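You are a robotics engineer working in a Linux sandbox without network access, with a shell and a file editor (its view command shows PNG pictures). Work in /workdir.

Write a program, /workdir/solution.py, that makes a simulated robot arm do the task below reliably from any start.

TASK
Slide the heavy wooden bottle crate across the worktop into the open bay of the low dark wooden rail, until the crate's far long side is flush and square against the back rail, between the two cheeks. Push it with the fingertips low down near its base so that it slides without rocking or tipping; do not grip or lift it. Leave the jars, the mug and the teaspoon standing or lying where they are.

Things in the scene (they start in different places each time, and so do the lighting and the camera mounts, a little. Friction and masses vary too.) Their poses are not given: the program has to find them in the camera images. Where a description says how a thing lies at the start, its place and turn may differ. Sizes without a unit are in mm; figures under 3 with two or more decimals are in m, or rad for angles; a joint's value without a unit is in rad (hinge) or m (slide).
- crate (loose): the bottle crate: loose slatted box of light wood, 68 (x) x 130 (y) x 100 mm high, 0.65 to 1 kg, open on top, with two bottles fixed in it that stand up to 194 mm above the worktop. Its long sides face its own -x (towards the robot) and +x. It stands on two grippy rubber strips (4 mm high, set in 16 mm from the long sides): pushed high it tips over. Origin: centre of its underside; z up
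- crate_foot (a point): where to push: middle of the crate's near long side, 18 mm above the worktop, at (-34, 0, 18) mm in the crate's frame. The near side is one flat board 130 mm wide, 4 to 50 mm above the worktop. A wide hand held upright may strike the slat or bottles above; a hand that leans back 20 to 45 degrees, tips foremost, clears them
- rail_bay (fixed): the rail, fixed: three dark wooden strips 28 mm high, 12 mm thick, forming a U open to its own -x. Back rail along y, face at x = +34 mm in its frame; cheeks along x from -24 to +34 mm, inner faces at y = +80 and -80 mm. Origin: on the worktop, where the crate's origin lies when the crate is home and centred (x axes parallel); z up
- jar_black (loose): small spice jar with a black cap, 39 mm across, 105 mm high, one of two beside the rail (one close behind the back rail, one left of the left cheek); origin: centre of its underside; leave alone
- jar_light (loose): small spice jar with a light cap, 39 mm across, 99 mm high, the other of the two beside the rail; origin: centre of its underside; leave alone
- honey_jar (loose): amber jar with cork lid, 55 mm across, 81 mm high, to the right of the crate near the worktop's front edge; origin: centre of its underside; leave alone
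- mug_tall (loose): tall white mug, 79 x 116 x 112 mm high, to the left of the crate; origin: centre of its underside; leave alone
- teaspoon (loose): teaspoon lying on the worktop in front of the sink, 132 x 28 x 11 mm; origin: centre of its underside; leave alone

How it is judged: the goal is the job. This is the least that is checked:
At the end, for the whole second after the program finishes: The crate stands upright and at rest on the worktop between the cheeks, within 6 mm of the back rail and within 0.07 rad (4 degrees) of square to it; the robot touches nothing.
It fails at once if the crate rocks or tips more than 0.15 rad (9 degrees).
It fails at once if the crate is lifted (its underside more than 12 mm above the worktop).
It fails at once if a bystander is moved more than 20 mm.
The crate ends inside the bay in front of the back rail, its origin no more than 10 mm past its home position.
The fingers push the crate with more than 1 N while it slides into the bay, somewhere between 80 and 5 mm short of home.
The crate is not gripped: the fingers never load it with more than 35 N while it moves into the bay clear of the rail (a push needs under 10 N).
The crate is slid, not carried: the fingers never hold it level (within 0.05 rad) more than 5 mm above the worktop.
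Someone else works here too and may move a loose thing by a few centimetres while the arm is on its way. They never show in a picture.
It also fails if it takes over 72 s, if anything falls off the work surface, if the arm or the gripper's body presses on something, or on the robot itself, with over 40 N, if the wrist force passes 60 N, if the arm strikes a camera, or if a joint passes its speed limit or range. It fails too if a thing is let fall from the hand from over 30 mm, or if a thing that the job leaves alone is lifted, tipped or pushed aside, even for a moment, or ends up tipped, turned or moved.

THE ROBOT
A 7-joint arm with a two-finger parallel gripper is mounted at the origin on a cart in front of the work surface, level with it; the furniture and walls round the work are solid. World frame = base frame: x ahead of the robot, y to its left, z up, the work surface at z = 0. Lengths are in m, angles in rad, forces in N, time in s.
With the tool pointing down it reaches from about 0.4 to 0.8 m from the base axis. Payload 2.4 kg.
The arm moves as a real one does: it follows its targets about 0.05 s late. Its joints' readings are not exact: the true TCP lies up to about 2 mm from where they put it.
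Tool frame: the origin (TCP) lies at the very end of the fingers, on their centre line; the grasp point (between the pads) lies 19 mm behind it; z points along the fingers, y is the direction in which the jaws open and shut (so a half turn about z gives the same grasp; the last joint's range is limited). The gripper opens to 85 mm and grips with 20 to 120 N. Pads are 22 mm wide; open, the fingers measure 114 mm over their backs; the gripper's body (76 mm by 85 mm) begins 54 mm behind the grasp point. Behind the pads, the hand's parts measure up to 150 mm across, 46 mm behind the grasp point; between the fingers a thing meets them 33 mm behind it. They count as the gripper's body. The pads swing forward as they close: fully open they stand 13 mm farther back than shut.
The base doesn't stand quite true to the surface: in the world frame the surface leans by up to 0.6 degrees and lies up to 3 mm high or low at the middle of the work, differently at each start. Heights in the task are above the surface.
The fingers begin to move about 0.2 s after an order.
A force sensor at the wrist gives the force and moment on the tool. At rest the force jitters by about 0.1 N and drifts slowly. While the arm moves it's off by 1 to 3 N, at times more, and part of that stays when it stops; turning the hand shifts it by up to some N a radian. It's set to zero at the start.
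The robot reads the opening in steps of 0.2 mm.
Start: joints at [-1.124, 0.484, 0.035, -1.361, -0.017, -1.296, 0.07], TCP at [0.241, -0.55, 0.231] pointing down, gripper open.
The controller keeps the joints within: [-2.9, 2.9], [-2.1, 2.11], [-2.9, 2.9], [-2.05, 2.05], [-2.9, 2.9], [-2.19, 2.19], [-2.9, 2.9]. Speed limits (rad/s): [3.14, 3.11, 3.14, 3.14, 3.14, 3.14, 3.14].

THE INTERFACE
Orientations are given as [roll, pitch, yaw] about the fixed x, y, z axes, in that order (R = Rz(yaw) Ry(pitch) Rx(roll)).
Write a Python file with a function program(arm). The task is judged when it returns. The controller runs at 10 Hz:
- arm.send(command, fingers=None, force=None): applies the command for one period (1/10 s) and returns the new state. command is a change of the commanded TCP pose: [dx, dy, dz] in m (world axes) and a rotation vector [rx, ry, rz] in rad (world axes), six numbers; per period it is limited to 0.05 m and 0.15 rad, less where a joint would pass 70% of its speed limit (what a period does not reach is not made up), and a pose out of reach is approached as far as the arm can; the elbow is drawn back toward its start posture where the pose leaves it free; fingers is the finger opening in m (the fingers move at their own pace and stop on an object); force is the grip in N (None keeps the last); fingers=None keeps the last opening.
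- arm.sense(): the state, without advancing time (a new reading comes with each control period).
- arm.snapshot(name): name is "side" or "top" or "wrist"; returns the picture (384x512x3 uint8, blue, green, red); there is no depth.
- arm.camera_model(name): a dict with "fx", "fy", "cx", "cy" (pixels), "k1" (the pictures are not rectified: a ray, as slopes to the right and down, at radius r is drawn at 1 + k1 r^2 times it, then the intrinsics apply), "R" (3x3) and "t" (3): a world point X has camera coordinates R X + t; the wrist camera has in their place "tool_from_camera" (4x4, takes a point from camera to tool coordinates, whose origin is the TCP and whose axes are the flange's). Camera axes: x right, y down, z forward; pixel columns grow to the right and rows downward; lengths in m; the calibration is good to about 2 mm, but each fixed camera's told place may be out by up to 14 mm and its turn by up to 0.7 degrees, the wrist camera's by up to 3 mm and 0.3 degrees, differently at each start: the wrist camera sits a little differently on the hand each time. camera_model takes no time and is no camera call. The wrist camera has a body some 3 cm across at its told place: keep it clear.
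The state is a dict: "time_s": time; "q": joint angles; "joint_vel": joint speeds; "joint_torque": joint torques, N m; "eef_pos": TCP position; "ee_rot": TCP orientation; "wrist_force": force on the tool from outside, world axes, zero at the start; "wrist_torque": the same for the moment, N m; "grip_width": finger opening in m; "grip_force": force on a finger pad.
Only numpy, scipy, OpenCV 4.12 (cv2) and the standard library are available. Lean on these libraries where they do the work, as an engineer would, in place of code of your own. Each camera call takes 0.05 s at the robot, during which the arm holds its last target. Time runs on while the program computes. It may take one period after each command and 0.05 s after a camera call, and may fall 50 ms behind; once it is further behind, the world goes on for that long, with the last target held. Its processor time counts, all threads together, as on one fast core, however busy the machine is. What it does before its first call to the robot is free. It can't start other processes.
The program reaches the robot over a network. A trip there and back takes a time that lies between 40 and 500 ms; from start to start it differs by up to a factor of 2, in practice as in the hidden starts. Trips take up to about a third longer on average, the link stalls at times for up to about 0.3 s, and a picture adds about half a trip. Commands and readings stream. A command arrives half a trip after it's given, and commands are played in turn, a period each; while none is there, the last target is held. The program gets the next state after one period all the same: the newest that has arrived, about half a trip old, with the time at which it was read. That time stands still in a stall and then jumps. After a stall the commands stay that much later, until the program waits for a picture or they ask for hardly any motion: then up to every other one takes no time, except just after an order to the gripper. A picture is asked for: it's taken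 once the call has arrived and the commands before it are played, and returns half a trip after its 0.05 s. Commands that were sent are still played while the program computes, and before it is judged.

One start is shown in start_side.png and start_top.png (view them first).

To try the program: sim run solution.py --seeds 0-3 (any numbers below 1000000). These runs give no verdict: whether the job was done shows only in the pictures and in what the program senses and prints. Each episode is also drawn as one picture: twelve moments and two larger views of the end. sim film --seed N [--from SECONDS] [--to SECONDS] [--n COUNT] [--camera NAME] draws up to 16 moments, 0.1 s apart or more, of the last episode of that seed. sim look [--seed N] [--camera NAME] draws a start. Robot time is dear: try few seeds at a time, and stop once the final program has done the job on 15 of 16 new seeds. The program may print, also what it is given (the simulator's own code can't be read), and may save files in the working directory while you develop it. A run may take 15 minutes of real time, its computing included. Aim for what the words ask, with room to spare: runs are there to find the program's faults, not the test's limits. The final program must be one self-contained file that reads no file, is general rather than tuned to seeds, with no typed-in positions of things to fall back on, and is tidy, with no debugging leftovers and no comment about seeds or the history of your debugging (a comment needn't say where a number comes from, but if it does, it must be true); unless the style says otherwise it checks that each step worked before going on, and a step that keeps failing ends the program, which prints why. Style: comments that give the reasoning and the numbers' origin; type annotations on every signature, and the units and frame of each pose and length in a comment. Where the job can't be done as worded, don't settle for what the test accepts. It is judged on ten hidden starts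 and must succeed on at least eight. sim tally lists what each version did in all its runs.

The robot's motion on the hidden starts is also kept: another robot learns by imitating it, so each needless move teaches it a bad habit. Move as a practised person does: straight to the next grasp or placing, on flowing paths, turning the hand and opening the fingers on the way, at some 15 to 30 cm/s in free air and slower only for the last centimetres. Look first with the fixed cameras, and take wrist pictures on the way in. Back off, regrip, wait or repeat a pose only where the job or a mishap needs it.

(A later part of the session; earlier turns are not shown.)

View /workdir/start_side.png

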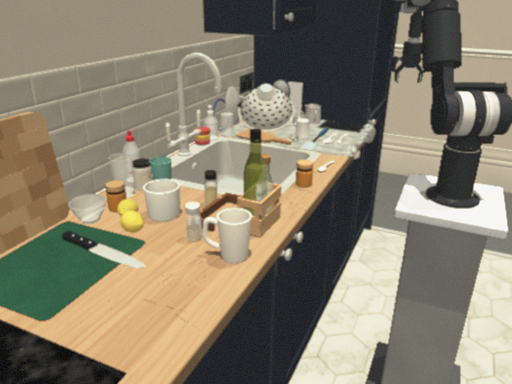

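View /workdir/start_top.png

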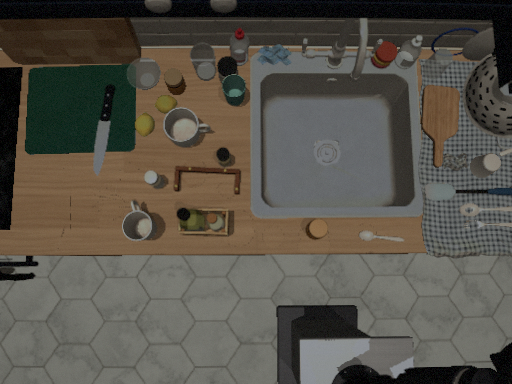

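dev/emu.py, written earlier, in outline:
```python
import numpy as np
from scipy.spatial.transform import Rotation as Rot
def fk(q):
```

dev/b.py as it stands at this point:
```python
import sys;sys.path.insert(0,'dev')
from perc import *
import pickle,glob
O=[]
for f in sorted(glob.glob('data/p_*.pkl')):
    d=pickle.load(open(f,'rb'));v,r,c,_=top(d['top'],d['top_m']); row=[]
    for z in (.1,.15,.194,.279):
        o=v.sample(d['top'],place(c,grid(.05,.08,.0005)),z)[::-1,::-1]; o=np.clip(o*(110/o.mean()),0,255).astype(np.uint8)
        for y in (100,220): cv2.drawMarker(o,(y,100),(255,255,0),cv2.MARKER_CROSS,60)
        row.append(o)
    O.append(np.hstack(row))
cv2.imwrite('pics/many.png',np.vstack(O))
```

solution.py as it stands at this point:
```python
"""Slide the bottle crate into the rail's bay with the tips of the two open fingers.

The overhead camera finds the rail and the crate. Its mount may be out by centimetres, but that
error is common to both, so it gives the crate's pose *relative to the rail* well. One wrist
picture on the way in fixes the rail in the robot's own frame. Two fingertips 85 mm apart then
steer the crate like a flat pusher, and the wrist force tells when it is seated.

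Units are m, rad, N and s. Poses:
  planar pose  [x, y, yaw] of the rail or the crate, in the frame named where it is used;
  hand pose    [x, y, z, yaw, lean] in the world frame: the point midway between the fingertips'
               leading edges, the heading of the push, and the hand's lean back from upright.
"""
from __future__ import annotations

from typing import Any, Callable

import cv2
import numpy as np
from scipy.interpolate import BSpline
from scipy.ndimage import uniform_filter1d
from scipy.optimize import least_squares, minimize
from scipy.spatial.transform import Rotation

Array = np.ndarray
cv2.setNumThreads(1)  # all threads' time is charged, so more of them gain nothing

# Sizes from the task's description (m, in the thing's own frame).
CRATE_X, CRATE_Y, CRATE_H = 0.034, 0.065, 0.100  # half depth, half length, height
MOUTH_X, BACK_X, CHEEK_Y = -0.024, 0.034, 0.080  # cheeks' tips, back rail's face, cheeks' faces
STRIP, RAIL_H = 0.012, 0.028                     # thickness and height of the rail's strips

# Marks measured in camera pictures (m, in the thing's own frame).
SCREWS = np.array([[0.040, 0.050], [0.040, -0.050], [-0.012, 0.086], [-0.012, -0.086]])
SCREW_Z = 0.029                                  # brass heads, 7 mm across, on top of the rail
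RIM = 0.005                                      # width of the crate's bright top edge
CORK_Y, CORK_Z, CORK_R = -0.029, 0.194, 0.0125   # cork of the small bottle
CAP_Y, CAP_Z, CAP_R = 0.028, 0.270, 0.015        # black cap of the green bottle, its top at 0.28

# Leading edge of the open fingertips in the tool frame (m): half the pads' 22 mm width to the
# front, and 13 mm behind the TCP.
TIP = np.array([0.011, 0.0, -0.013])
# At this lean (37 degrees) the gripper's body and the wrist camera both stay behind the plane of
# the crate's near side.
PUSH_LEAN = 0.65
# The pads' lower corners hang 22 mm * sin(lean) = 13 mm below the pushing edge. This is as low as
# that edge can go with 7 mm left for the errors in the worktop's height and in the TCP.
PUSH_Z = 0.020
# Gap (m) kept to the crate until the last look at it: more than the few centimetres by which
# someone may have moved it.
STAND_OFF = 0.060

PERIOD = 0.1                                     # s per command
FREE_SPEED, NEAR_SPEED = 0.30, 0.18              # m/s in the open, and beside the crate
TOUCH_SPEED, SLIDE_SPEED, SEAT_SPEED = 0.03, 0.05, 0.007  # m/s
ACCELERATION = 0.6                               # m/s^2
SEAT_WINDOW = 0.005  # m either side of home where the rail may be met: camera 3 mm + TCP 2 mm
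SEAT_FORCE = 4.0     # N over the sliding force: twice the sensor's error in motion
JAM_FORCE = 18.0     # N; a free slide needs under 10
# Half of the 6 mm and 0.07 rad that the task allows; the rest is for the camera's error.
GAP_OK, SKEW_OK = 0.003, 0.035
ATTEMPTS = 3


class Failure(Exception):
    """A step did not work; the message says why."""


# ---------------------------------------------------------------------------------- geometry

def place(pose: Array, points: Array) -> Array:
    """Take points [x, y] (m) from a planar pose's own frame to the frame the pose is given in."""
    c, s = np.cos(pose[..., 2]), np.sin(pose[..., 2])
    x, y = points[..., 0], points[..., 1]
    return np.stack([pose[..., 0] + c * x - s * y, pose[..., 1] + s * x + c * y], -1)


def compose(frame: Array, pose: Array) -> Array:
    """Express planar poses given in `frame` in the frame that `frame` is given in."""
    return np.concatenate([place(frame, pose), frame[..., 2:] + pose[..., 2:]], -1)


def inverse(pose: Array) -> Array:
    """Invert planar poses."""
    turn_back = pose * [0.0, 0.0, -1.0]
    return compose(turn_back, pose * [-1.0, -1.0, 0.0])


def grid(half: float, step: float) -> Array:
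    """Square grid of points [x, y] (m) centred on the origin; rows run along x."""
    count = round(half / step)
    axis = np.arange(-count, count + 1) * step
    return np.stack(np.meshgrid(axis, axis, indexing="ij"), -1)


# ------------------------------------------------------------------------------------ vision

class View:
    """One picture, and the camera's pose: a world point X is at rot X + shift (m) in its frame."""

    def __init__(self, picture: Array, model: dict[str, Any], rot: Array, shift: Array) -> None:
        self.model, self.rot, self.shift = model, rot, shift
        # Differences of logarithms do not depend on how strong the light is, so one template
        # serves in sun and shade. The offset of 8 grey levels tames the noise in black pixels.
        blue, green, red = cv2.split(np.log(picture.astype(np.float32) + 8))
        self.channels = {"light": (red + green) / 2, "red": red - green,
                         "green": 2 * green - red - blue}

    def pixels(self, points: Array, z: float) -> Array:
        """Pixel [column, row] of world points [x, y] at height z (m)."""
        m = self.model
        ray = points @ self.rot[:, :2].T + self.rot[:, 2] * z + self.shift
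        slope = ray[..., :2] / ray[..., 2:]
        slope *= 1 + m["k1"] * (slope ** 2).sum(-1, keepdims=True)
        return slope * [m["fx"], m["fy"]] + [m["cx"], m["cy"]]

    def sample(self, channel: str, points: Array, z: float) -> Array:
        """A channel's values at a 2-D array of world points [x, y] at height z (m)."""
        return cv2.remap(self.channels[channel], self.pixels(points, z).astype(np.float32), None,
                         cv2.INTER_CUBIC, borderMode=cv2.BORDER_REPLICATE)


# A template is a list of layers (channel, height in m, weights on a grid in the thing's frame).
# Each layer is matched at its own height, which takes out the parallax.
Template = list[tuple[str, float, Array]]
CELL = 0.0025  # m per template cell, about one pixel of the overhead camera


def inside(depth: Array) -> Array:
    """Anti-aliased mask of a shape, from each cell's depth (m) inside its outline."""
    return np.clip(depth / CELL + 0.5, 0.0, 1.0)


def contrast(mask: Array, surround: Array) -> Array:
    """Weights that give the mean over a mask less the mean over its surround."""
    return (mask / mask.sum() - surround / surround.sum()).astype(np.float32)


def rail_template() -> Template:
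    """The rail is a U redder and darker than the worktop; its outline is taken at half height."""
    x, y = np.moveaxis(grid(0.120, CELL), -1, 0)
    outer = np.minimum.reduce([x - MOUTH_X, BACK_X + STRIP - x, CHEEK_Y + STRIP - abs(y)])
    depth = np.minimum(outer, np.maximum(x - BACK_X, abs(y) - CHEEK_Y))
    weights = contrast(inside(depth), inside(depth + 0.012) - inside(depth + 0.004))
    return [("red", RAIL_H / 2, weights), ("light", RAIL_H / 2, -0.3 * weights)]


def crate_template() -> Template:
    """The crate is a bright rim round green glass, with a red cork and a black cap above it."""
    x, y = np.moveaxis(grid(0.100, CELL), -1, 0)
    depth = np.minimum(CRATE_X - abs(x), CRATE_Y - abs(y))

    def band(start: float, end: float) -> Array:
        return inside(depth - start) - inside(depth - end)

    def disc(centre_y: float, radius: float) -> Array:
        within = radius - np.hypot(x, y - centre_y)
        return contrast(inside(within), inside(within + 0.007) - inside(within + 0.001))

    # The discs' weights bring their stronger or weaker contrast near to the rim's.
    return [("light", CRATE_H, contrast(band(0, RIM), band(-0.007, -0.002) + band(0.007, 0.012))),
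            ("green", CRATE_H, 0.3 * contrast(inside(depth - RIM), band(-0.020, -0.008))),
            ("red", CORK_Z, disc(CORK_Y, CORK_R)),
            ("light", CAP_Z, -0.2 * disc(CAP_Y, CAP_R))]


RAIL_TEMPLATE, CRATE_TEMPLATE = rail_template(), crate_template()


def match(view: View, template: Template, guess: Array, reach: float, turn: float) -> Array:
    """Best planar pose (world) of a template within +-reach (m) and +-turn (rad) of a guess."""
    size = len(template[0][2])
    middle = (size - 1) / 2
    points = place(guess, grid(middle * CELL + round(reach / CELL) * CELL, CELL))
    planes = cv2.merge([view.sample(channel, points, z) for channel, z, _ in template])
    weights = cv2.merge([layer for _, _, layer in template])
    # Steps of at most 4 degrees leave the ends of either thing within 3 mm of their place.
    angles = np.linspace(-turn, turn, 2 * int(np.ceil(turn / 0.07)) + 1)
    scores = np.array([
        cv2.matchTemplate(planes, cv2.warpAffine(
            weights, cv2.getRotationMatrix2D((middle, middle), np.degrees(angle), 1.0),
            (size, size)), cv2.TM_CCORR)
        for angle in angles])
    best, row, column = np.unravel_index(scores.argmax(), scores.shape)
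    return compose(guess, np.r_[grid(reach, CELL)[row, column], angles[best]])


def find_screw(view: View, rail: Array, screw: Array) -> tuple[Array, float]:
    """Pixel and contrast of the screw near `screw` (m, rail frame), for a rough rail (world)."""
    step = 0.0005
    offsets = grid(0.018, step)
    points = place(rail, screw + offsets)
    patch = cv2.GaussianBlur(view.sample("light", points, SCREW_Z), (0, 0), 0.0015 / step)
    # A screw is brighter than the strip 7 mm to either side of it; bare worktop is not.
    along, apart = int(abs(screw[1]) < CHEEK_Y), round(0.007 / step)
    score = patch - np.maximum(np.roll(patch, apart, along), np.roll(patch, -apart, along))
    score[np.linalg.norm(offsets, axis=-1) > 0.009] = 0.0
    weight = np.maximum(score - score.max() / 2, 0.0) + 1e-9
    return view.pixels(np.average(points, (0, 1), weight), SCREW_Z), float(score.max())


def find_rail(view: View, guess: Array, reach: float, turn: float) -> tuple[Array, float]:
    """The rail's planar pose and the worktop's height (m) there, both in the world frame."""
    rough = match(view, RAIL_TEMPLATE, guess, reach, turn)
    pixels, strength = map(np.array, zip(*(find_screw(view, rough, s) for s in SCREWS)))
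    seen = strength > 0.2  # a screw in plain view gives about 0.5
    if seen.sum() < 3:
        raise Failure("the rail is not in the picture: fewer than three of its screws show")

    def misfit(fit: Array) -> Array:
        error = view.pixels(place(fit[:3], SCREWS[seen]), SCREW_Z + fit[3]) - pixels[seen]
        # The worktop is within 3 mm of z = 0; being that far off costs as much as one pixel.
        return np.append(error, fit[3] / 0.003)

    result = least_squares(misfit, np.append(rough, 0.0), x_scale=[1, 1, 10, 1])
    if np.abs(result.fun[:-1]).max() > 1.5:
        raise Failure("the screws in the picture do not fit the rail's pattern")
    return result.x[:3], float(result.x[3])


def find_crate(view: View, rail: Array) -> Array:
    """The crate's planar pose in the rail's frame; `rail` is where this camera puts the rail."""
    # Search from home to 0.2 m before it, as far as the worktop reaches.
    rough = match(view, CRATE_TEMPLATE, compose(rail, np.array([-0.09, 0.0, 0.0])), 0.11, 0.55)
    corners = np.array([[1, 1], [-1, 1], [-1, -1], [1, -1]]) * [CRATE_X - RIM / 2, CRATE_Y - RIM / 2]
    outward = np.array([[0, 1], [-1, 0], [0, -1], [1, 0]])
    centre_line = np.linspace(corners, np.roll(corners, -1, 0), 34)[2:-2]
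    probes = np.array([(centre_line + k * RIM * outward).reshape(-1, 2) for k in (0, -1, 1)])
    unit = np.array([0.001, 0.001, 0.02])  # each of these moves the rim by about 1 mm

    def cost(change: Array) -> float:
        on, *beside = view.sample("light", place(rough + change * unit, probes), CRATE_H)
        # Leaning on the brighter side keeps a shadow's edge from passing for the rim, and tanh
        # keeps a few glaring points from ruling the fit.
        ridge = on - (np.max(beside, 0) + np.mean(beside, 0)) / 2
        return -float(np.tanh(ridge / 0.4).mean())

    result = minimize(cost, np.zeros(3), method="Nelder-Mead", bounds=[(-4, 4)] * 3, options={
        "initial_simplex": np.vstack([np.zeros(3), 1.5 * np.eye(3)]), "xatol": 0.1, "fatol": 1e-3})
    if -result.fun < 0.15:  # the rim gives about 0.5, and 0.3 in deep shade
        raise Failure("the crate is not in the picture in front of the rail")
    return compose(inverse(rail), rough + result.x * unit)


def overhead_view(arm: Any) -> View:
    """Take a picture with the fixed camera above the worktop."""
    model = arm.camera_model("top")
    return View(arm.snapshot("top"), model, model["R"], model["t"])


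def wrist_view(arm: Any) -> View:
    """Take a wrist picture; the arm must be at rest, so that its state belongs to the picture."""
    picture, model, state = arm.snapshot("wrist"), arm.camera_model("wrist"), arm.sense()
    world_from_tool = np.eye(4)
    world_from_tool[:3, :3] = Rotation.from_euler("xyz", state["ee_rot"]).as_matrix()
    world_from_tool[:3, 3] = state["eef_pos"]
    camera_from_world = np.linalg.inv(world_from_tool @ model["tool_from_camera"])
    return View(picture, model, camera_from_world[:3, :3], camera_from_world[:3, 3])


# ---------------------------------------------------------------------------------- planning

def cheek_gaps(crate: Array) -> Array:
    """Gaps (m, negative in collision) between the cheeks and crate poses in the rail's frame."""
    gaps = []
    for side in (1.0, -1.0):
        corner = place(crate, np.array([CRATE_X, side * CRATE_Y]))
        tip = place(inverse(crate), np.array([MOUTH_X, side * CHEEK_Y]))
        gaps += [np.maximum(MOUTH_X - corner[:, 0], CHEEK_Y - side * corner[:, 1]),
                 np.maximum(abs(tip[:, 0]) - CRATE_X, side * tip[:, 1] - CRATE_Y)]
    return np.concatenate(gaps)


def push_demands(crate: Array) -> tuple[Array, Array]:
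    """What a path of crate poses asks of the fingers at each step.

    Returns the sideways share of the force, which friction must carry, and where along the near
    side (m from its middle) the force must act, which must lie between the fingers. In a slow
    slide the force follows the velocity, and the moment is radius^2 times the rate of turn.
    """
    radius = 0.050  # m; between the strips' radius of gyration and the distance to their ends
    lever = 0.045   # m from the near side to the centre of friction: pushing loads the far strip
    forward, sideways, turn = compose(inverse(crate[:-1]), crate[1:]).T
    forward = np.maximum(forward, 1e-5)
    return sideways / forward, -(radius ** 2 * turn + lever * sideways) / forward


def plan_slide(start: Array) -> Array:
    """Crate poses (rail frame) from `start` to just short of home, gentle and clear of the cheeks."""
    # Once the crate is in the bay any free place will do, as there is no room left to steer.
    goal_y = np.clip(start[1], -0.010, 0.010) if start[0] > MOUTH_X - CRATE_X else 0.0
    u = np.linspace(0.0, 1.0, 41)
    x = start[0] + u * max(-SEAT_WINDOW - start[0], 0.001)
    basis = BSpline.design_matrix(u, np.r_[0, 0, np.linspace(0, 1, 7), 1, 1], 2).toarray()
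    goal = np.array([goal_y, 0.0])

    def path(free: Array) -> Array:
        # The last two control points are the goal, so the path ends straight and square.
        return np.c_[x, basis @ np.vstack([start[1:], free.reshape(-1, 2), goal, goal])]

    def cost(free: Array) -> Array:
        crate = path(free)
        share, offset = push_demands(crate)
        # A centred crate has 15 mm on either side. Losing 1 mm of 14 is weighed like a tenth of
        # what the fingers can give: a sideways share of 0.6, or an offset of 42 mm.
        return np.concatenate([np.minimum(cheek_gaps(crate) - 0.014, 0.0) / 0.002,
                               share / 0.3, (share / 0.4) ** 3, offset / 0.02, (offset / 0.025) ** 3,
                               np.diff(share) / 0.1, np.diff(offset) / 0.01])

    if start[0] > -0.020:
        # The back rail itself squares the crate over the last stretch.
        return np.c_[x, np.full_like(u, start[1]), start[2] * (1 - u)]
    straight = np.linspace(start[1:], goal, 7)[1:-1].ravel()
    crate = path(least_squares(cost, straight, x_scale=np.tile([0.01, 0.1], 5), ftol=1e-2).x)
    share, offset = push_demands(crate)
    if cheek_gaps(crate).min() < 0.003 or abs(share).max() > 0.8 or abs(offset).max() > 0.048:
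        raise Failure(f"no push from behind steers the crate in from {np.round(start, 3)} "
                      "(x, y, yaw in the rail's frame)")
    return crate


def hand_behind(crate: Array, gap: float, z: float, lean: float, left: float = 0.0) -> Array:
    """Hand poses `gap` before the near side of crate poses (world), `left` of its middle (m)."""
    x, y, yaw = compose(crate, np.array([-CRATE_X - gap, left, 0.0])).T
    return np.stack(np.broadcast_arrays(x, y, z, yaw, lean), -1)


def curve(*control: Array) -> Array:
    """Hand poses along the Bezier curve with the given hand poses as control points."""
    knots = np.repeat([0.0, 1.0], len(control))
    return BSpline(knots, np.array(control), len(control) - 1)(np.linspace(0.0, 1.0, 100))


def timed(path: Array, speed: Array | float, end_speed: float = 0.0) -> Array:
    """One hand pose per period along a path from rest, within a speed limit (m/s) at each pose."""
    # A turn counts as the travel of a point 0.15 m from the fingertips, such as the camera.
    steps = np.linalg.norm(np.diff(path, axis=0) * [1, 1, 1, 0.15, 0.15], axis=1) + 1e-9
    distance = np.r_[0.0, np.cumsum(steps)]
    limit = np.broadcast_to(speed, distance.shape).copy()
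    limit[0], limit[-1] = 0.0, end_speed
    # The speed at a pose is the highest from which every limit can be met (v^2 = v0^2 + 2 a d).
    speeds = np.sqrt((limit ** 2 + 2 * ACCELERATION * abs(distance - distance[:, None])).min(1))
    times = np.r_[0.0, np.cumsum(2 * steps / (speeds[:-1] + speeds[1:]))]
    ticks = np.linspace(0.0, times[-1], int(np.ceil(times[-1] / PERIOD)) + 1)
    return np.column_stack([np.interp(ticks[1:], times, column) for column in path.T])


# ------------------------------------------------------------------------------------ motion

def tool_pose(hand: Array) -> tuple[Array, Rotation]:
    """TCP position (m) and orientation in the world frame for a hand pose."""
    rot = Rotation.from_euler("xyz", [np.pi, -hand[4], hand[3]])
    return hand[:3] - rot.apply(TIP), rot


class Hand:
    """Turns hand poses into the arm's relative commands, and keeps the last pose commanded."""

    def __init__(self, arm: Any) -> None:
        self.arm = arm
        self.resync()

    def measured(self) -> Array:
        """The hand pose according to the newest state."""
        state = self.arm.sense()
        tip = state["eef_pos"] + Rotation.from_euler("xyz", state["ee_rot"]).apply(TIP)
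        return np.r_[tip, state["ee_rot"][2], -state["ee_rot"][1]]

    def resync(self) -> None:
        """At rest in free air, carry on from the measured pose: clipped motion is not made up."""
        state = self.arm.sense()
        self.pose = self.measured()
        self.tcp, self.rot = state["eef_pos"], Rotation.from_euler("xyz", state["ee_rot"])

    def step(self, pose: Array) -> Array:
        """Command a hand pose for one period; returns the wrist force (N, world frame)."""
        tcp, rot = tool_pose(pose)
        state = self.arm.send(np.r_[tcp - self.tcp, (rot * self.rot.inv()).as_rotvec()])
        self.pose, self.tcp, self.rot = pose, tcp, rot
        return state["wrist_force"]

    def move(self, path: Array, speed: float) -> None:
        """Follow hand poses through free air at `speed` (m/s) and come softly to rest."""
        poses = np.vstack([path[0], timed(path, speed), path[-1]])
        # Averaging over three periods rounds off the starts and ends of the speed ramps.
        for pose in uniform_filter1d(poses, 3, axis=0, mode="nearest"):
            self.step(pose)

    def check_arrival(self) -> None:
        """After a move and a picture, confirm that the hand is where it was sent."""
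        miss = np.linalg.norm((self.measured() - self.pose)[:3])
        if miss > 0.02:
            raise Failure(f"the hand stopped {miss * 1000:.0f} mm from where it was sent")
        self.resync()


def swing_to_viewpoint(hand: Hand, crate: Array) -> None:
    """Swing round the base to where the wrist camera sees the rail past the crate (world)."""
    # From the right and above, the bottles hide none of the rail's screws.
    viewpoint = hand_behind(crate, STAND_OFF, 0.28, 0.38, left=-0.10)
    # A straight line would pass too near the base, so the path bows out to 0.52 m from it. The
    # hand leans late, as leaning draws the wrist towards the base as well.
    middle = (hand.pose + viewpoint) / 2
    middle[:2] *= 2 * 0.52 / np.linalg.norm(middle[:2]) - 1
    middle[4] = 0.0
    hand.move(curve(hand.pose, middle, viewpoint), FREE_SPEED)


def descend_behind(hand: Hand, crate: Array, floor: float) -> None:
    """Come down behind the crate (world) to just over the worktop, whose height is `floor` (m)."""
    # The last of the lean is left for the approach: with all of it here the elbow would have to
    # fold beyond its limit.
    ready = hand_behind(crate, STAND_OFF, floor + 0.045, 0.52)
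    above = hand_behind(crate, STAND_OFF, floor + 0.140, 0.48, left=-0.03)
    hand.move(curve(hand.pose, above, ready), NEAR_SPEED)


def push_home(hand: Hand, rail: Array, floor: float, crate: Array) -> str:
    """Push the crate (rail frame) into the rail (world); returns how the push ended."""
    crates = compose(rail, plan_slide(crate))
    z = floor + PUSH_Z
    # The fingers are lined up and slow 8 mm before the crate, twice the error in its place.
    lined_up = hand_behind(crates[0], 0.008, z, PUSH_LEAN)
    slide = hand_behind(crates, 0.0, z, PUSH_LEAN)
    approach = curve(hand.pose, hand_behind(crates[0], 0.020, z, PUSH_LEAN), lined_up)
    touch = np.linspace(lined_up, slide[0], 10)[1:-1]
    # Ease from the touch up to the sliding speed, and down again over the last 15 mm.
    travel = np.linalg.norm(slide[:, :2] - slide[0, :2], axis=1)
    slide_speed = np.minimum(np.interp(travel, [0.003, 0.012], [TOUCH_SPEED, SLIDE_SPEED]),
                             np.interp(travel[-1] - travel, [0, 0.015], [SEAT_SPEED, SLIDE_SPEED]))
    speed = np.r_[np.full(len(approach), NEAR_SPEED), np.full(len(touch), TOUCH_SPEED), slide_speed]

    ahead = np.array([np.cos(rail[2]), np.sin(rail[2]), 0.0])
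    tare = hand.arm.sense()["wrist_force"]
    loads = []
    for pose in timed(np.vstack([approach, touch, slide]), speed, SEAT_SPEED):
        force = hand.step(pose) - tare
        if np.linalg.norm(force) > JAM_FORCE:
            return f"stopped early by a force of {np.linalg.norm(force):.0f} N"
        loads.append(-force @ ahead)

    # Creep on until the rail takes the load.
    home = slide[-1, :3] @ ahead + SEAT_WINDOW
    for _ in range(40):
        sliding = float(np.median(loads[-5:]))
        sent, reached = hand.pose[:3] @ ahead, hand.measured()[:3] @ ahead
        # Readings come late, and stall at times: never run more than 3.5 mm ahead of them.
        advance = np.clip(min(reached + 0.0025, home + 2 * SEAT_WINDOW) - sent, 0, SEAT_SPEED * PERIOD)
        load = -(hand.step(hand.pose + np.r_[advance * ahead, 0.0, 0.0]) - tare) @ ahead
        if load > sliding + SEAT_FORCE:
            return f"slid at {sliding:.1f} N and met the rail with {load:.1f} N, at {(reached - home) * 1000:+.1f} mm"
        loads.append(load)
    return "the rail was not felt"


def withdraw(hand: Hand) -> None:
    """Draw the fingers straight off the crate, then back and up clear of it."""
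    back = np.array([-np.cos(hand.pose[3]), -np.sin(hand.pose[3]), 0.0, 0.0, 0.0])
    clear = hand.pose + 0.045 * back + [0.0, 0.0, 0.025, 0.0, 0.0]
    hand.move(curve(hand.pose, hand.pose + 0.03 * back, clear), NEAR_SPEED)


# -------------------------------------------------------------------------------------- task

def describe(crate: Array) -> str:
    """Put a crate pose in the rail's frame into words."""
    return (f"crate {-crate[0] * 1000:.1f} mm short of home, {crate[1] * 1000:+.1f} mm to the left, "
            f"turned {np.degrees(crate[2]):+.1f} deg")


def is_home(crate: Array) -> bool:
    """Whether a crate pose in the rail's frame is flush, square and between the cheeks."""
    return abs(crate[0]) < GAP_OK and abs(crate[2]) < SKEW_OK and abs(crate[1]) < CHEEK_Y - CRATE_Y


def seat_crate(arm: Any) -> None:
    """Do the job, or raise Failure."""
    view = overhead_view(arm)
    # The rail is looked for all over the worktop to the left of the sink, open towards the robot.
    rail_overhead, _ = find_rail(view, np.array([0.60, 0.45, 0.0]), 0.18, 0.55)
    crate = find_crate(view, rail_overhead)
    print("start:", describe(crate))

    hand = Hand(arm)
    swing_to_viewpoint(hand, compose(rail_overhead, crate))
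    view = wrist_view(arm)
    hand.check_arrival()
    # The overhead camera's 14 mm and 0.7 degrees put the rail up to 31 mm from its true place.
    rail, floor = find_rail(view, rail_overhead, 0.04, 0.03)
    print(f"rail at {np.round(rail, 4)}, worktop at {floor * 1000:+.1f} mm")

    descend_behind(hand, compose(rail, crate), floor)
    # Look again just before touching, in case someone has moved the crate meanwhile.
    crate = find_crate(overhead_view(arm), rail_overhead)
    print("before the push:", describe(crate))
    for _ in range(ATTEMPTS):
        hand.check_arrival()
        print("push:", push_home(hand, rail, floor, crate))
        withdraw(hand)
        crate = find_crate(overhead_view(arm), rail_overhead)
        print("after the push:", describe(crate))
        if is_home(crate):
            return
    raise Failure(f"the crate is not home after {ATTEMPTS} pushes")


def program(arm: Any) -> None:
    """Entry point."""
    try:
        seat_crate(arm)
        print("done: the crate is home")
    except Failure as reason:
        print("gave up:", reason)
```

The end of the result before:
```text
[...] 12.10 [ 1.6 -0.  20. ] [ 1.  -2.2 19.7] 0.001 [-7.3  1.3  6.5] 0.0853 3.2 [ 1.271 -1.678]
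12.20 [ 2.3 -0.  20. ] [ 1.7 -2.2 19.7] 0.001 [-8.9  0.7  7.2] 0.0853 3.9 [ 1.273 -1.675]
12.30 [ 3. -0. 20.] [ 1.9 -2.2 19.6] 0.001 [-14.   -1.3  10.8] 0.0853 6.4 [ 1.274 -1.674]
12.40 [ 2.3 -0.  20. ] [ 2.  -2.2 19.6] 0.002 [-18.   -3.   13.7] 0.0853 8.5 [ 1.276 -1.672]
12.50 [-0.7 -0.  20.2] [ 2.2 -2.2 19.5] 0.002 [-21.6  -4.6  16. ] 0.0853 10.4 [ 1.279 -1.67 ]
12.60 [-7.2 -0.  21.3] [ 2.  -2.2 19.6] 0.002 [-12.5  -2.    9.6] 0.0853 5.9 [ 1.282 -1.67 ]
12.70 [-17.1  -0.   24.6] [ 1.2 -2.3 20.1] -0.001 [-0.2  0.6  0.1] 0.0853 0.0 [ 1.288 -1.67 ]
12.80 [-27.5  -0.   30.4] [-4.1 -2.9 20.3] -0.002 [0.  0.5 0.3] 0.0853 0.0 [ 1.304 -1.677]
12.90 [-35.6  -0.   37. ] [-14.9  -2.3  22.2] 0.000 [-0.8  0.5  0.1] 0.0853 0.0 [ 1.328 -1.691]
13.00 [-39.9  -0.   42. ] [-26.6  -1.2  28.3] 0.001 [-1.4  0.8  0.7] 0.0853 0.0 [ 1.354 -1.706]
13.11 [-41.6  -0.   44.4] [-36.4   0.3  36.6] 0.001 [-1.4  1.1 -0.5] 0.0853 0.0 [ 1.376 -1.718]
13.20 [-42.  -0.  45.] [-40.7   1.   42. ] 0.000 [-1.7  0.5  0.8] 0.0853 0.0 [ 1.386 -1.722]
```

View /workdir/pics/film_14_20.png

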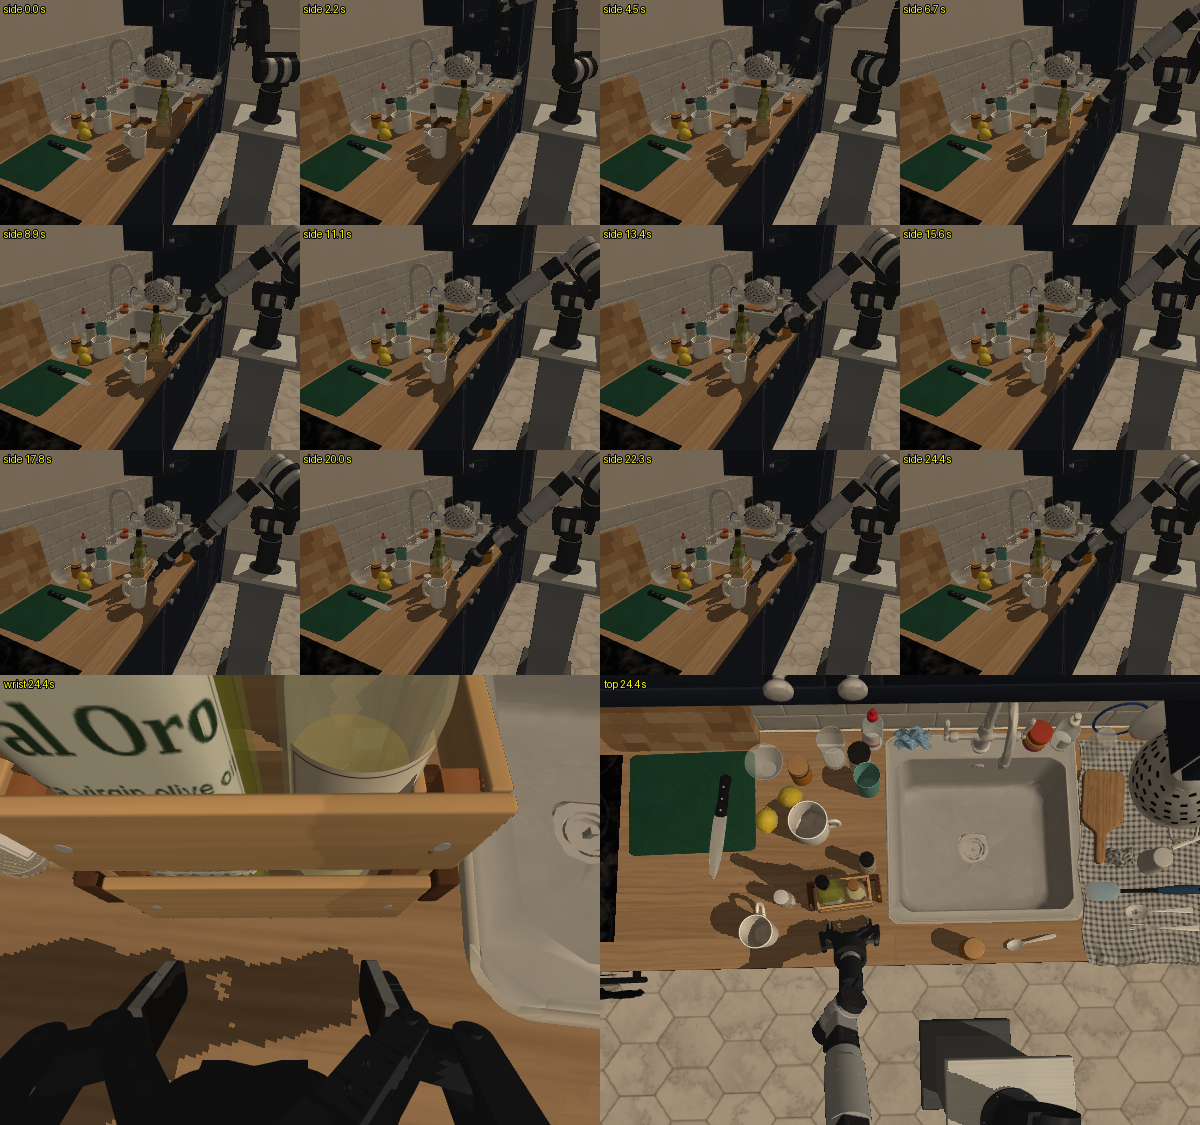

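```bash
cd /workdir; cat > dev/diff.py <<'E'
import pickle,glob,cv2,numpy as np,sys,os
O=[]
for f in sorted(glob.glob('data/r_*.pkl'),key=os.path.getmtime)[-int(sys.argv[1]):]:
    log,pics=pickle.load(open(f,'rb'));T=[p[1][120:280,90:430] for p in pics if p[0]=='top']
    g=lambda i:cv2.cvtColor(i,cv2.COLOR_BGR2GRAY)
    o=np.clip(np.dstack([g(T[0]),g(T[0]),g(T[1])])*1.6,0,255).astype(np.uint8);o=cv2.resize(o,None,fx=1.5,fy=1.5);cv2.putText(o,f[5:-4],(5,15),0,.5,(0,255,255));O.append(o)
while len(O)%3:O.append(O[0]*0)
cv2.imwrite('pics/many.png',np.vstack([np.hstack(O[i:i+3]) for i in range(0,len(O),3)]))
E
python3 dev/diff.py 8
```

View /workdir/pics/many.png

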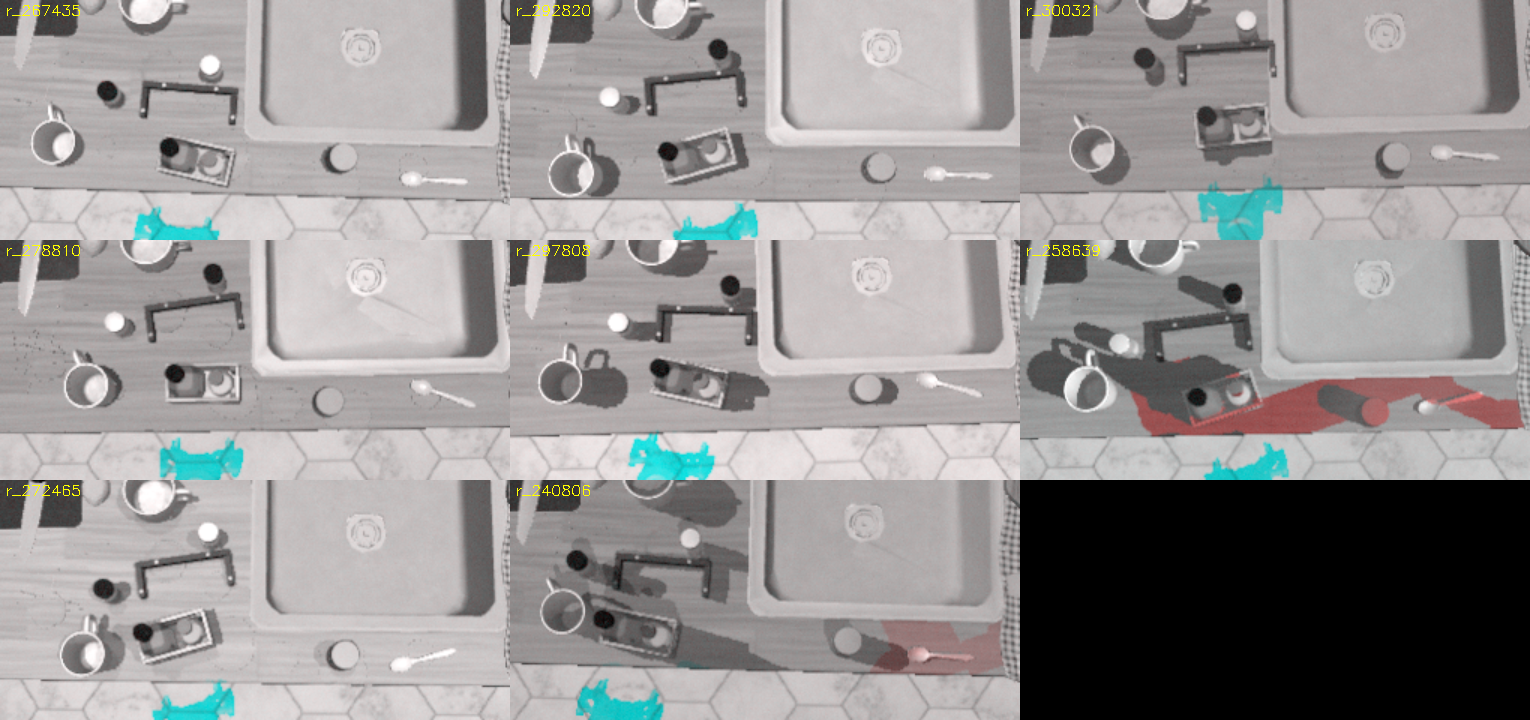

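```bash
cd /workdir; python3 - <<'E'
s=open('solution.py').read()
a=s.index("def push_demands");b=s.index("def hand_behind")
s=s[:a]+'''def push_demands(crate: Array) -> tuple[Array, Array]:
    """What a path of crate poses asks of the fingers at each step.

    Returns the sideways share of the force, which friction must carry, and where along the near
    side (m from its middle) the force must act, which must lie between the fingers. In a slow
    slide the fingers just balance the friction at the feet, which opposes each foot's motion.
    """
    forward, sideways, turn = compose(inverse(crate[:-1]), crate[1:]).T[:, :, None]
    x, y = FEET.T
    slip = np.array([forward - turn * y, sideways + turn * x])
    fx, fy = FOOT_LOADS * slip / (np.linalg.norm(slip, axis=0) + 1e-9)
    push = np.maximum(fx.sum(1), 0.05)
    return fy.sum(1) / push, (y * fx - (x + CRATE_X) * fy).sum(1) / push


def plan_slide(start: Array) -> Array:
    """Crate poses (rail frame) from `start` to just short of home, gentle and clear of the cheeks."""
    u = np.linspace(0.0, 1.0, 41)
    x = start[0] + u * max(-SEAT_WINDOW - start[0], 0.001)
    if start[0] > MOUTH_X:
        # Well inside the bay there is no room to steer, and the back rail squares the crate.
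        return np.c_[x, np.full_like(u, start[1]), start[2] * (1 - u)]
    basis = BSpline.design_matrix(u, np.r_[0, 0, np.linspace(0, 1, 7), 1, 1], 2).toarray()

    def path(free: Array) -> Array:
        # Spline points of [y, yaw]. The last two are alike, so the path ends straight and square.
        end = [free[-1], 0.0]
        return np.c_[x, basis @ np.vstack([start[1:], free[:-1].reshape(-1, 2), end, end])]

    def cost(free: Array) -> Array:
        crate = path(free)
        share, offset = push_demands(crate)
        # A centred crate has 15 mm on either side. The cubes are soft walls inside what the
        # fingers can give; the differences keep the path smooth.
        return np.concatenate([np.minimum(cheek_gaps(crate) - 0.014, 0.0) / 0.0015,
                               share / 0.3, (share / 0.5) ** 3, offset / 0.02, (offset / 0.028) ** 3,
                               np.diff(share) / 0.1, np.diff(offset) / 0.01,
                               np.diff(crate[:, 2]) / np.diff(x) / 8.0])

    straight = np.append(np.linspace(start[1:], [0.0, 0.0], 7)[1:-1], 0.0)
    scale = np.append(np.tile([0.01, 0.1], 5), 0.01)
    crate = path(least_squares(cost, straight, x_scale=scale, ftol=1e-2, max_nfev=25).x)
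    share, offset = push_demands(crate)
    # The pads' friction on the crate measures about 1.0, and their outer edges are at +-49 mm.
    if cheek_gaps(crate).min() < 0.002 or abs(share).max() > 0.95 or abs(offset).max() > 0.049:
        raise Failure(f"no push from behind steers the crate in from here: {describe(start)}")
    return crate


'''+s[b:]
s=s.replace('''# Marks measured''','''# The rubber strips, 16 mm in from the long sides, taken as two feet each. A push 20 mm up, against
# a friction of about 0.4, shifts a fifth of the weight from the near strip to the far one.
FEET = np.array([[0.018, 0.050], [0.018, -0.050], [-0.018, 0.050], [-0.018, -0.050]])
FOOT_LOADS = np.array([0.35, 0.35, 0.15, 0.15])

# Marks measured''').replace("[0.011, 0.0, -0.013]","[0.011, 0.0, -0.0164]")
open('solution.py','w').write(s)
E
cat > dev/feas.py <<'E'
import sys;sys.path.insert(0,'.')
from solution import *
import time
np.set_printoptions(precision=3,suppress=True,linewidth=200)
def ev(c):
    try: p=plan_slide(np.array(c))
    except Failure: return None
    s,o=push_demands(p);return cheek_gaps(p).min()*1e3,abs(s).max(),abs(o).max()*1e3,p[:,2].min(),p[:,2].max(),p[-1,1]*1e3
for c in([-.1,-.027,-.146],[-.109,.03,.134],[-.093,.03,.2],[-.093,.03,-.2],[-.11,.0,.2],[-.11,.05,0],[-.11,.06,0],[-.08,.03,0],[-.05,.008,.05],[-.03,.012,-.03]):
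    t=time.time();r=ev(c);print(c,r and np.array(r),'%.2f'%(time.time()-t))
rng=np.random.default_rng(0)
for d in(0,.02,.03,.04):
    R=[]
    for i in range(120):
        a=rng.uniform(0,6.28);c=np.array([rng.uniform(-.125,-.095)+d*np.cos(a),rng.uniform(-.03,.03)+d*np.sin(a),rng.uniform(-.2,.2)])
        if cheek_gaps(c[None]).min()<.003: continue
        R.append(ev(c))
    ok=np.array([r for r in R if r]);print(d,len(ok),len(R),np.percentile(ok[:,0],[0,10,50]),np.percentile(ok[:,1],[50,90,100]),np.percentile(ok[:,2],[50,90,100]))
E
OMP_NUM_THREADS=1 python3 dev/feas.py
```

```text
[-0.1, -0.027, -0.146] [ 7.07   0.705 33.382 -0.146  0.054 -0.113] 0.06
[-0.109, 0.03, 0.134] [ 7.845  0.69  31.522 -0.068  0.134 -0.275] 0.05
[-0.093, 0.03, 0.2] [ 2.873  0.809 39.357  0.     0.2    0.414] 0.03
[-0.093, 0.03, -0.2] [ 7.853  0.64  26.922 -0.252  0.    -0.221] 0.08
[-0.11, 0.0, 0.2] [13.4    0.116  6.934  0.     0.2    0.754] 0.04
[-0.11, 0.05, 0] [ 3.876  0.799 37.98  -0.131  0.     0.099] 0.04
[-0.11, 0.06, 0] None 0.04
[-0.08, 0.03, 0] [ 2.07   0.86  37.636 -0.072  0.019  0.452] 0.04
[-0.05, 0.008, 0.05] [ 5.382  0.665 33.906 -0.017  0.05   1.017] 0.03
[-0.03, 0.012, -0.03] [ 3.149  0.74  33.677 -0.04   0.     1.209] 0.02
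0 120 120 [ 5.552  9.063 12.526] [0.232 0.62  0.756] [11.454 28.75  36.303]
0.02 118 120 [ 3.486  7.402 12.235] [0.314 0.703 0.808] [14.537 33.239 40.757]
0.03 111 120 [ 2.077  6.109 11.489] [0.39  0.745 0.853] [17.458 34.521 44.24 ]
0.04 93 116 [ 2.25   4.454 11.227] [0.413 0.779 0.865] [19.45  36.678 40.788]
```

```bash
cd /workdir; python3 - <<'E'
s=open('solution.py').read()
a=s.index("def descend_behind");b=s.index("def withdraw")
s=s[:a]+'''def descend_behind(hand: Hand, crate: Array, floor: float) -> None:
    """Come down behind the crate (world) to just over the worktop, whose height is `floor` (m)."""
    # The elbow folds no further than to bring the wrist, 0.30 m up the hand, within about 0.36 m
    # of the base's axis, and the joints race near that limit. So the last of the lean is left
    # for the approach, and so is as much of the turn as keeps the wrist 0.41 m out.
    ready = hand_behind(crate, STAND_OFF, floor + 0.045, 0.52)
    arm_length = 0.30 * np.sin(ready[4])
    wrist = place(ready[[0, 1, 3]], np.array([-arm_length, 0.0]))
    ready[3] -= np.clip((0.41 - np.linalg.norm(wrist)) / (0.8 * arm_length), 0.0, 0.4)
    above = hand_behind(crate, STAND_OFF, floor + 0.140, 0.48, left=-0.03)
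    above[3] = ready[3]
    hand.move(curve(hand.pose, above, ready), NEAR_SPEED)


def slide_crate(hand: Hand, rail: Array, floor: float, crate: Array) -> list[float] | None:
    """Push the crate (rail frame) to just short of home in the rail (world), in one motion.

    Returns the pushing force (N) at each period, or None if a jam cut the push short.
    """
    plan = plan_slide(crate)
    crates, z = compose(rail, plan), floor + PUSH_Z
    slide = hand_behind(crates, 0.0, z, PUSH_LEAN)
    # The fingers are lined up and slow 8 mm before the crate, twice the error in its place.
    lined_up = hand_behind(crates[0], 0.008, z, PUSH_LEAN)
    approach = curve(hand.pose, hand_behind(crates[0], 0.022, z, PUSH_LEAN), lined_up)
    touch = np.linspace(lined_up, slide[0], 10)[1:-1]

    # Ease from the touch up to the sliding speed, slow down where a cheek passes close, so that a
    # jam is felt in time, and again over the last 15 mm.
    travel = plan[:, 0] - plan[0, 0]
    slide_speed = np.minimum.reduce([
        np.interp(travel, [0.003, 0.012], [TOUCH_SPEED, SLIDE_SPEED]),
        np.interp(cheek_gaps(plan).min(0), [0.004, 0.010], [SLIDE_SPEED / 3, SLIDE_SPEED]),
        np.interp(travel[-1] - travel, [0.0, 0.015], [SEAT_SPEED, SLIDE_SPEED])])
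    speed = np.r_[np.linspace(APPROACH_SPEED, 2 * TOUCH_SPEED, len(approach)),
                  np.full(len(touch), TOUCH_SPEED), slide_speed]

    tare, loads = hand.arm.sense()["wrist_force"], []
    for pose in timed(np.vstack([approach, touch, slide]), speed, SEAT_SPEED):
        force = hand.step(pose)
        if np.linalg.norm((force - tare)[:2]) > JAM_FORCE:
            return None
        loads.append(float(-force @ heading(pose)[:3]))
    return loads


def seat_crate(hand: Hand, loads: list[float]) -> bool:
    """Creep on after the slide, whose forces (N) are `loads`; returns whether the rail was felt."""
    ahead = heading(hand.pose)
    end = hand.pose @ ahead + 3 * SEAT_WINDOW
    stride, readings = SEAT_SPEED * PERIOD, []
    for _ in range(50):
        readings.append((hand.arm.sense()["time_s"], hand.measured() @ ahead))
        (then, was_at), (now, is_at) = readings[-4:][0], readings[-1]
        if is_at > end - stride:
            break
        if len({time for time, _ in readings[-4:]}) == 4 and is_at - was_at < stride / 4 \\
                and hand.pose @ ahead - is_at > MAX_LEAD:
            hand.resync()  # at rest, unloaded, yet far behind: a command was clipped on the way
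        # Readings come late and stall at times, so the command is kept on a short lead.
        advance = np.clip(min(is_at + MAX_LEAD, end) - hand.pose @ ahead, 0.0, stride)
        loads.append(float(-hand.step(hand.pose + advance * ahead) @ ahead[:3]))
        # The sliding force drifts by a few N, so the rail shows as a rise over its recent level.
        if loads[-1] > np.median(loads[-7:-1]) + SEAT_FORCE:
            return True
    return False


'''+s[b:]
s=s.replace('''    back = np.array([-np.cos(hand.pose[3]), -np.sin(hand.pose[3]), 0.0, 0.0, 0.0])
''','''    back = -heading(hand.pose)
''').replace('''def curve(''','''def heading(hand: Array) -> Array:
    """The change of a hand pose that moves it 1 m straight ahead, level."""
    return np.array([np.cos(hand[3]), np.sin(hand[3]), 0.0, 0.0, 0.0])


def curve(''').replace('''def seat_crate(arm: Any)''','''def do_job(arm: Any)''').replace("        seat_crate(arm)","        do_job(arm)")
s=s.replace('''        print("push:", push_home(hand, rail, floor, crate))
''','''        loads = slide_crate(hand, rail, floor, crate)
        if loads is None:
            print("the push met resistance early")
        elif seat_crate(hand, loads):
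            print(f"felt the rail {(hand.measured()-np.r_[rail[:2],0,0,0])@heading(hand.pose)*1000+34:.1f}")
        else:
            print("did not feel the rail")
''')
s=s.replace("return np.concatenate(gaps)","return np.array(gaps)").replace("np.minimum(cheek_gaps(crate) - 0.014, 0.0) /","np.minimum(cheek_gaps(crate).ravel() - wanted_gap, 0.0) /")
s=s.replace('''    basis = BSpline''','''    # A centred crate has 15 mm on either side; one already between the cheeks keeps what it has.
    wanted_gap = 0.014
    if start[0] + CRATE_X > MOUTH_X:
        wanted_gap = float(np.clip(cheek_gaps(start[None]).min(), 0.006, wanted_gap))
    basis = BSpline''').replace('''        # A centred crate has 15 mm on either side. The cubes are soft walls inside what the
        # fingers can give; the differences keep the path smooth.''','''        # The cubes are soft walls inside what the fingers can give; the differences keep the
        # path smooth.''')
s=s.replace("FREE_SPEED, NEAR_SPEED = 0.30, 0.18   ","FREE_SPEED, NEAR_SPEED, APPROACH_SPEED = 0.30, 0.18, 0.11").replace("JAM_FORCE = 18.0","MAX_LEAD = 0.0025\nJAM_FORCE = 18.0").replace("SEAT_WINDOW = 0.005","SEAT_WINDOW = 0.004")
open('solution.py','w').write(s)
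E
cat > dev/emu4.py <<'E'
import sys;sys.path.insert(0,'.');sys.path.insert(0,'dev')
from emu import *
import solution as S
np.set_printoptions(precision=2,suppress=True,linewidth=200)
W=np.array([0,.1,.1,.1,.1,.1,0])
class Arm:
    def __init__(s): s.q=Q0.copy();s.p,s.R,_=fk(Q0);s.t=0;s.m=0;s.e=0
    def sense(s): p,R,_=fk(s.q);return dict(time_s=s.t,eef_pos=p,ee_rot=R.as_euler('xyz'),wrist_force=np.zeros(3))
    def send(s,c):
        s.p=s.p+c[:3];s.R=Rot.from_rotvec(c[3:])*s.R;q=s.q;J=fk(q)[2]
        q,e=step(q+(np.eye(7)-np.linalg.pinv(J)@J)@(W*(Q0-q)),s.p,s.R,0);s.m=max(s.m,abs(q-s.q).max()*10);s.e=max(s.e,e);s.q=q;s.t+=.1;return s.sense()
    def pop(s): r=(s.t,s.m,s.e*1000);s.m=s.e=0;return np.array(r)
for rail,c in [((.5574,.3998,.107),(-.114,-.026,.19)),((.55,.39,.2),(-.11,-.03,.2)),((.55,.39,.27),(-.11,-.03,.2)),((.547,.401,-.047),(-.1025,-.0276,-.146)),((.574,.427,.107),(-.116,0,.19)),((.55,.38,.1),(-.12,-.03,-.1)),((.55,.457,.277),(-.113,-.005,-.04)),((.55,.49,-.1),(-.11,.03,-.2))]:
    rail,c=np.array(rail),np.array(c);a=Arm();h=S.Hand(a);w=S.compose(rail,c)
    S.swing_to_viewpoint(h,w);r=[a.pop()];S.descend_behind(h,w,0);r+=[a.pop()];S.slide_crate(h,rail,0,c);r+=[a.pop()];S.withdraw(h);r+=[a.pop()]
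    print(w,'r %.3f'%np.linalg.norm(S.place(w,np.array([-.214,0]))),*r)
E
OMP_NUM_THREADS=1 python3 dev/emu4.py
```

```text
[0.45 0.36 0.3 ] r 0.385 [3.8  2.13 0.01] [5.8  1.66 0.01] [10.1   4.14  4.24] [11.    0.29  0.  ]
[0.45 0.34 0.4 ] r 0.358 [3.7  2.09 0.01] [5.7  2.32 0.01] [10.1   3.95  4.87] [11.    0.44  0.  ]
[0.45 0.33 0.47] r 0.351 [3.7  1.9  0.01] [5.7  2.53 0.01] [ 10.1   41.58 753.03] [ 11.     0.   672.52]
[ 0.44  0.38 -0.19] r 0.480 [4.   1.88 0.01] [6.  0.9 0. ] [10.1   0.4   0.01] [11.    0.28  0.01]
[0.46 0.41 0.3 ] r 0.434 [4.   0.56 0.01] [6.   1.66 0.01] [10.    0.37  0.01] [10.9   0.27  0.  ]
[0.43 0.34 0.  ] r 0.403 [3.8  2.68 0.01] [5.8  1.03 0.01] [10.2   0.7   0.01] [11.1  0.3  0. ]
[0.44 0.42 0.24] r 0.439 [4.   1.5  0.01] [6.   1.47 0.01] [9.8  0.39 0.01] [10.7   0.27  0.  ]
[ 0.44  0.53 -0.3 ] r 0.640 [4.6  0.61 0.01] [6.6  0.38 0.  ] [10.7   0.24  0.01] [11.6   0.22  0.01]
```

```bash
cd /workdir; cat > dev/emu5.py <<'E'
exec(open('dev/emu4.py').read().split('for rail,c in')[0])
from scipy.optimize import minimize
class A2(Arm):
    def send(s,c):
        r=super().send(c)
        if 5.3<s.t<7.3: print('%.1f'%s.t,s.q,'%.1f'%(s.e*1e3));s.e=0
        return r
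rail,c=np.array((.5574,.3998,.107)),np.array((-.114,-.026,.19));a=A2();h=S.Hand(a);w=S.compose(rail,c)
S.swing_to_viewpoint(h,w);S.descend_behind(h,w,0);S.slide_crate(h,rail,0,c)
def minfold(h):
    p,R=S.tool_pose(h);o=[]
    for q0 in([1.7,.85,-.9,-2.,.5,-.1,.4],[1.7,.85,-.9,-2.,1.5,-.2,-.6],[1.7,.85,-.9,-2.,-1,.2,2]):
        def con(q): pp,RR,_=fk(q);return np.r_[pp-p,(RR*R.inv()).as_rotvec()]
        r=minimize(lambda q:-q[3],q0,constraints=dict(type='eq',fun=con),method='SLSQP');o.append(r.x)
    return o
for w in([.45,.362,.3],[.45,.34,.4],[.45,.33,.47]):
  for lean in(.65,.58): print(w,lean,*minfold(S.hand_behind(np.array(w),.004,.02,lean)))
E
OMP_NUM_THREADS=1 python3 dev/emu5.py; python3 - <<'E'
import pickle,numpy as np
np.set_printoptions(precision=2,suppress=True)
log,pics=pickle.load(open('/workdir/data/r_258639.pkl','rb'))
for c,s in log[pics[2][4]:][:16]: print(s['q'])
E
```

```text
5.4 [ 1.72  0.75 -0.76 -2.05  0.04 -0.32  1.21] 0.0
5.5 [ 1.71  0.79 -0.75 -2.04  0.04 -0.3   1.24] 0.0
5.6 [ 1.71  0.81 -0.74 -2.04  0.04 -0.29  1.26] 0.0
5.7 [ 1.71  0.82 -0.73 -2.04  0.03 -0.28  1.27] 0.0
5.8 [ 1.71  0.82 -0.73 -2.04  0.03 -0.28  1.28] 0.0
5.9 [ 1.71  0.82 -0.73 -2.05  0.01 -0.26  1.28] 0.0
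6.0 [ 1.72  0.85 -0.75 -2.05  0.11 -0.22  1.16] 0.0
6.1 [ 1.72  0.87 -0.77 -2.05  0.24 -0.17  0.99] 0.0
6.2 [ 1.71  0.89 -0.77 -2.05  0.37 -0.13  0.82] 0.0
6.3 [ 1.7   0.89 -0.77 -2.05  0.5  -0.09  0.64] 0.0
6.4 [ 1.67  0.88 -0.75 -2.05  0.63 -0.05  0.45] 0.0
6.5 [ 1.62  0.86 -0.72 -2.05  0.77 -0.01  0.25] 0.0
6.6 [ 1.55  0.83 -0.66 -2.05  0.93  0.03  0.  ] 0.0
6.7 [ 1.42  0.75 -0.54 -2.05  1.21  0.1  -0.41] 0.8
6.8 [ 1.38  0.74 -0.51 -2.05  1.1   0.13 -0.33] 4.2
6.9 [ 1.34  0.73 -0.47 -2.05  1.07  0.15 -0.34] 4.1
7.0 [ 1.33  0.73 -0.46 -2.05  1.06  0.15 -0.33] 2.7
7.1 [ 1.32  0.72 -0.45 -2.05  1.05  0.15 -0.32] 1.3
7.2 [ 1.31  0.72 -0.44 -2.05  1.03  0.16 -0.31] 0.2
7.3 [ 1.31  0.73 -0.45 -2.05  0.99  0.15 -0.27] 0.0
[0.45, 0.362, 0.3] 0.65 [ 1.31  0.72 -0.44 -2.06  1.02  0.16 -0.3 ] [ 1.76  1.51 -1.36 -1.97  2.01 -0.81 -0.71] [ 1.31  0.72 -0.44 -2.06  1.02  0.16 -0.3 ]
[0.45, 0.362, 0.3] 0.58 [ 1.72  1.47 -1.35 -1.93  1.9  -0.84 -0.66] [ 1.72  1.47 -1.35 -1.93  1.9  -0.84 -0.66] [ 1.74  1.73 -1.42 -2.14 -0.94  1.11  2.31]
[0.45, 0.34, 0.4] 0.65 [ 1.12  0.64 -0.28 -2.19  0.6   0.28 -0.09] [ 1.69  1.5  -1.37 -2.04  2.15 -0.93 -0.99] [ 1.66  1.24 -1.02 -2.24 -0.66  0.69  1.63]
[0.45, 0.34, 0.4] 0.58 [ 1.04  0.59 -0.24 -2.13  0.94  0.15 -0.49] [ 1.66  1.44 -1.35 -2.    2.02 -0.92 -0.94] [ 1.68  1.77 -1.42 -2.21 -0.83  1.24  2.11]
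[0.45, 0.33, 0.47] 0.65 [ 1.05  0.62 -0.25 -2.25  0.35  0.33  0.06] [ 1.63  1.49 -1.36 -2.08  2.21 -1.01 -1.15] [ 1.65  1.9  -1.42 -2.27 -0.64  1.37  2.02]
[0.45, 0.33, 0.47] 0.58 [ 0.89  0.55 -0.11 -2.2   0.72  0.2  -0.4 ] [ 1.61  1.43 -1.34 -2.03  2.07 -0.98 -1.11] [ 1.62  1.82 -1.44 -2.23 -0.77  1.36  2.01]
[ 1.7   0.84 -0.9  -2.05  1.21 -0.26 -0.32]
[ 1.7   0.84 -0.9  -2.05  1.22 -0.26 -0.32]
[ 1.69  0.84 -0.88 -2.05  1.25 -0.24 -0.36]
[ 1.65  0.83 -0.84 -2.05  1.31 -0.19 -0.45]
[ 1.58  0.8  -0.77 -2.05  1.47 -0.12 -0.63]
[ 1.58  0.85 -0.82 -2.04  1.68 -0.17 -0.83]
[ 1.56  0.88 -0.84 -2.03  1.84 -0.18 -0.98]
[ 1.56  0.9  -0.85 -2.02  1.84 -0.2  -0.99]
[ 1.56  0.91 -0.86 -2.01  1.83 -0.21 -0.98]
[ 1.56  0.91 -0.86 -2.    1.82 -0.21 -0.97]
[ 1.56  0.92 -0.87 -2.    1.82 -0.23 -0.98]
[ 1.55  0.93 -0.88 -1.99  1.84 -0.25 -1.  ]
[ 1.55  0.94 -0.89 -1.99  1.85 -0.26 -1.02]
[ 1.54  0.95 -0.89 -1.98  1.85 -0.28 -1.03]
[ 1.53  0.95 -0.89 -1.97  1.85 -0.29 -1.04]
[ 1.52  0.95 -0.89 -1.96  1.84 -0.29 -1.03]
```

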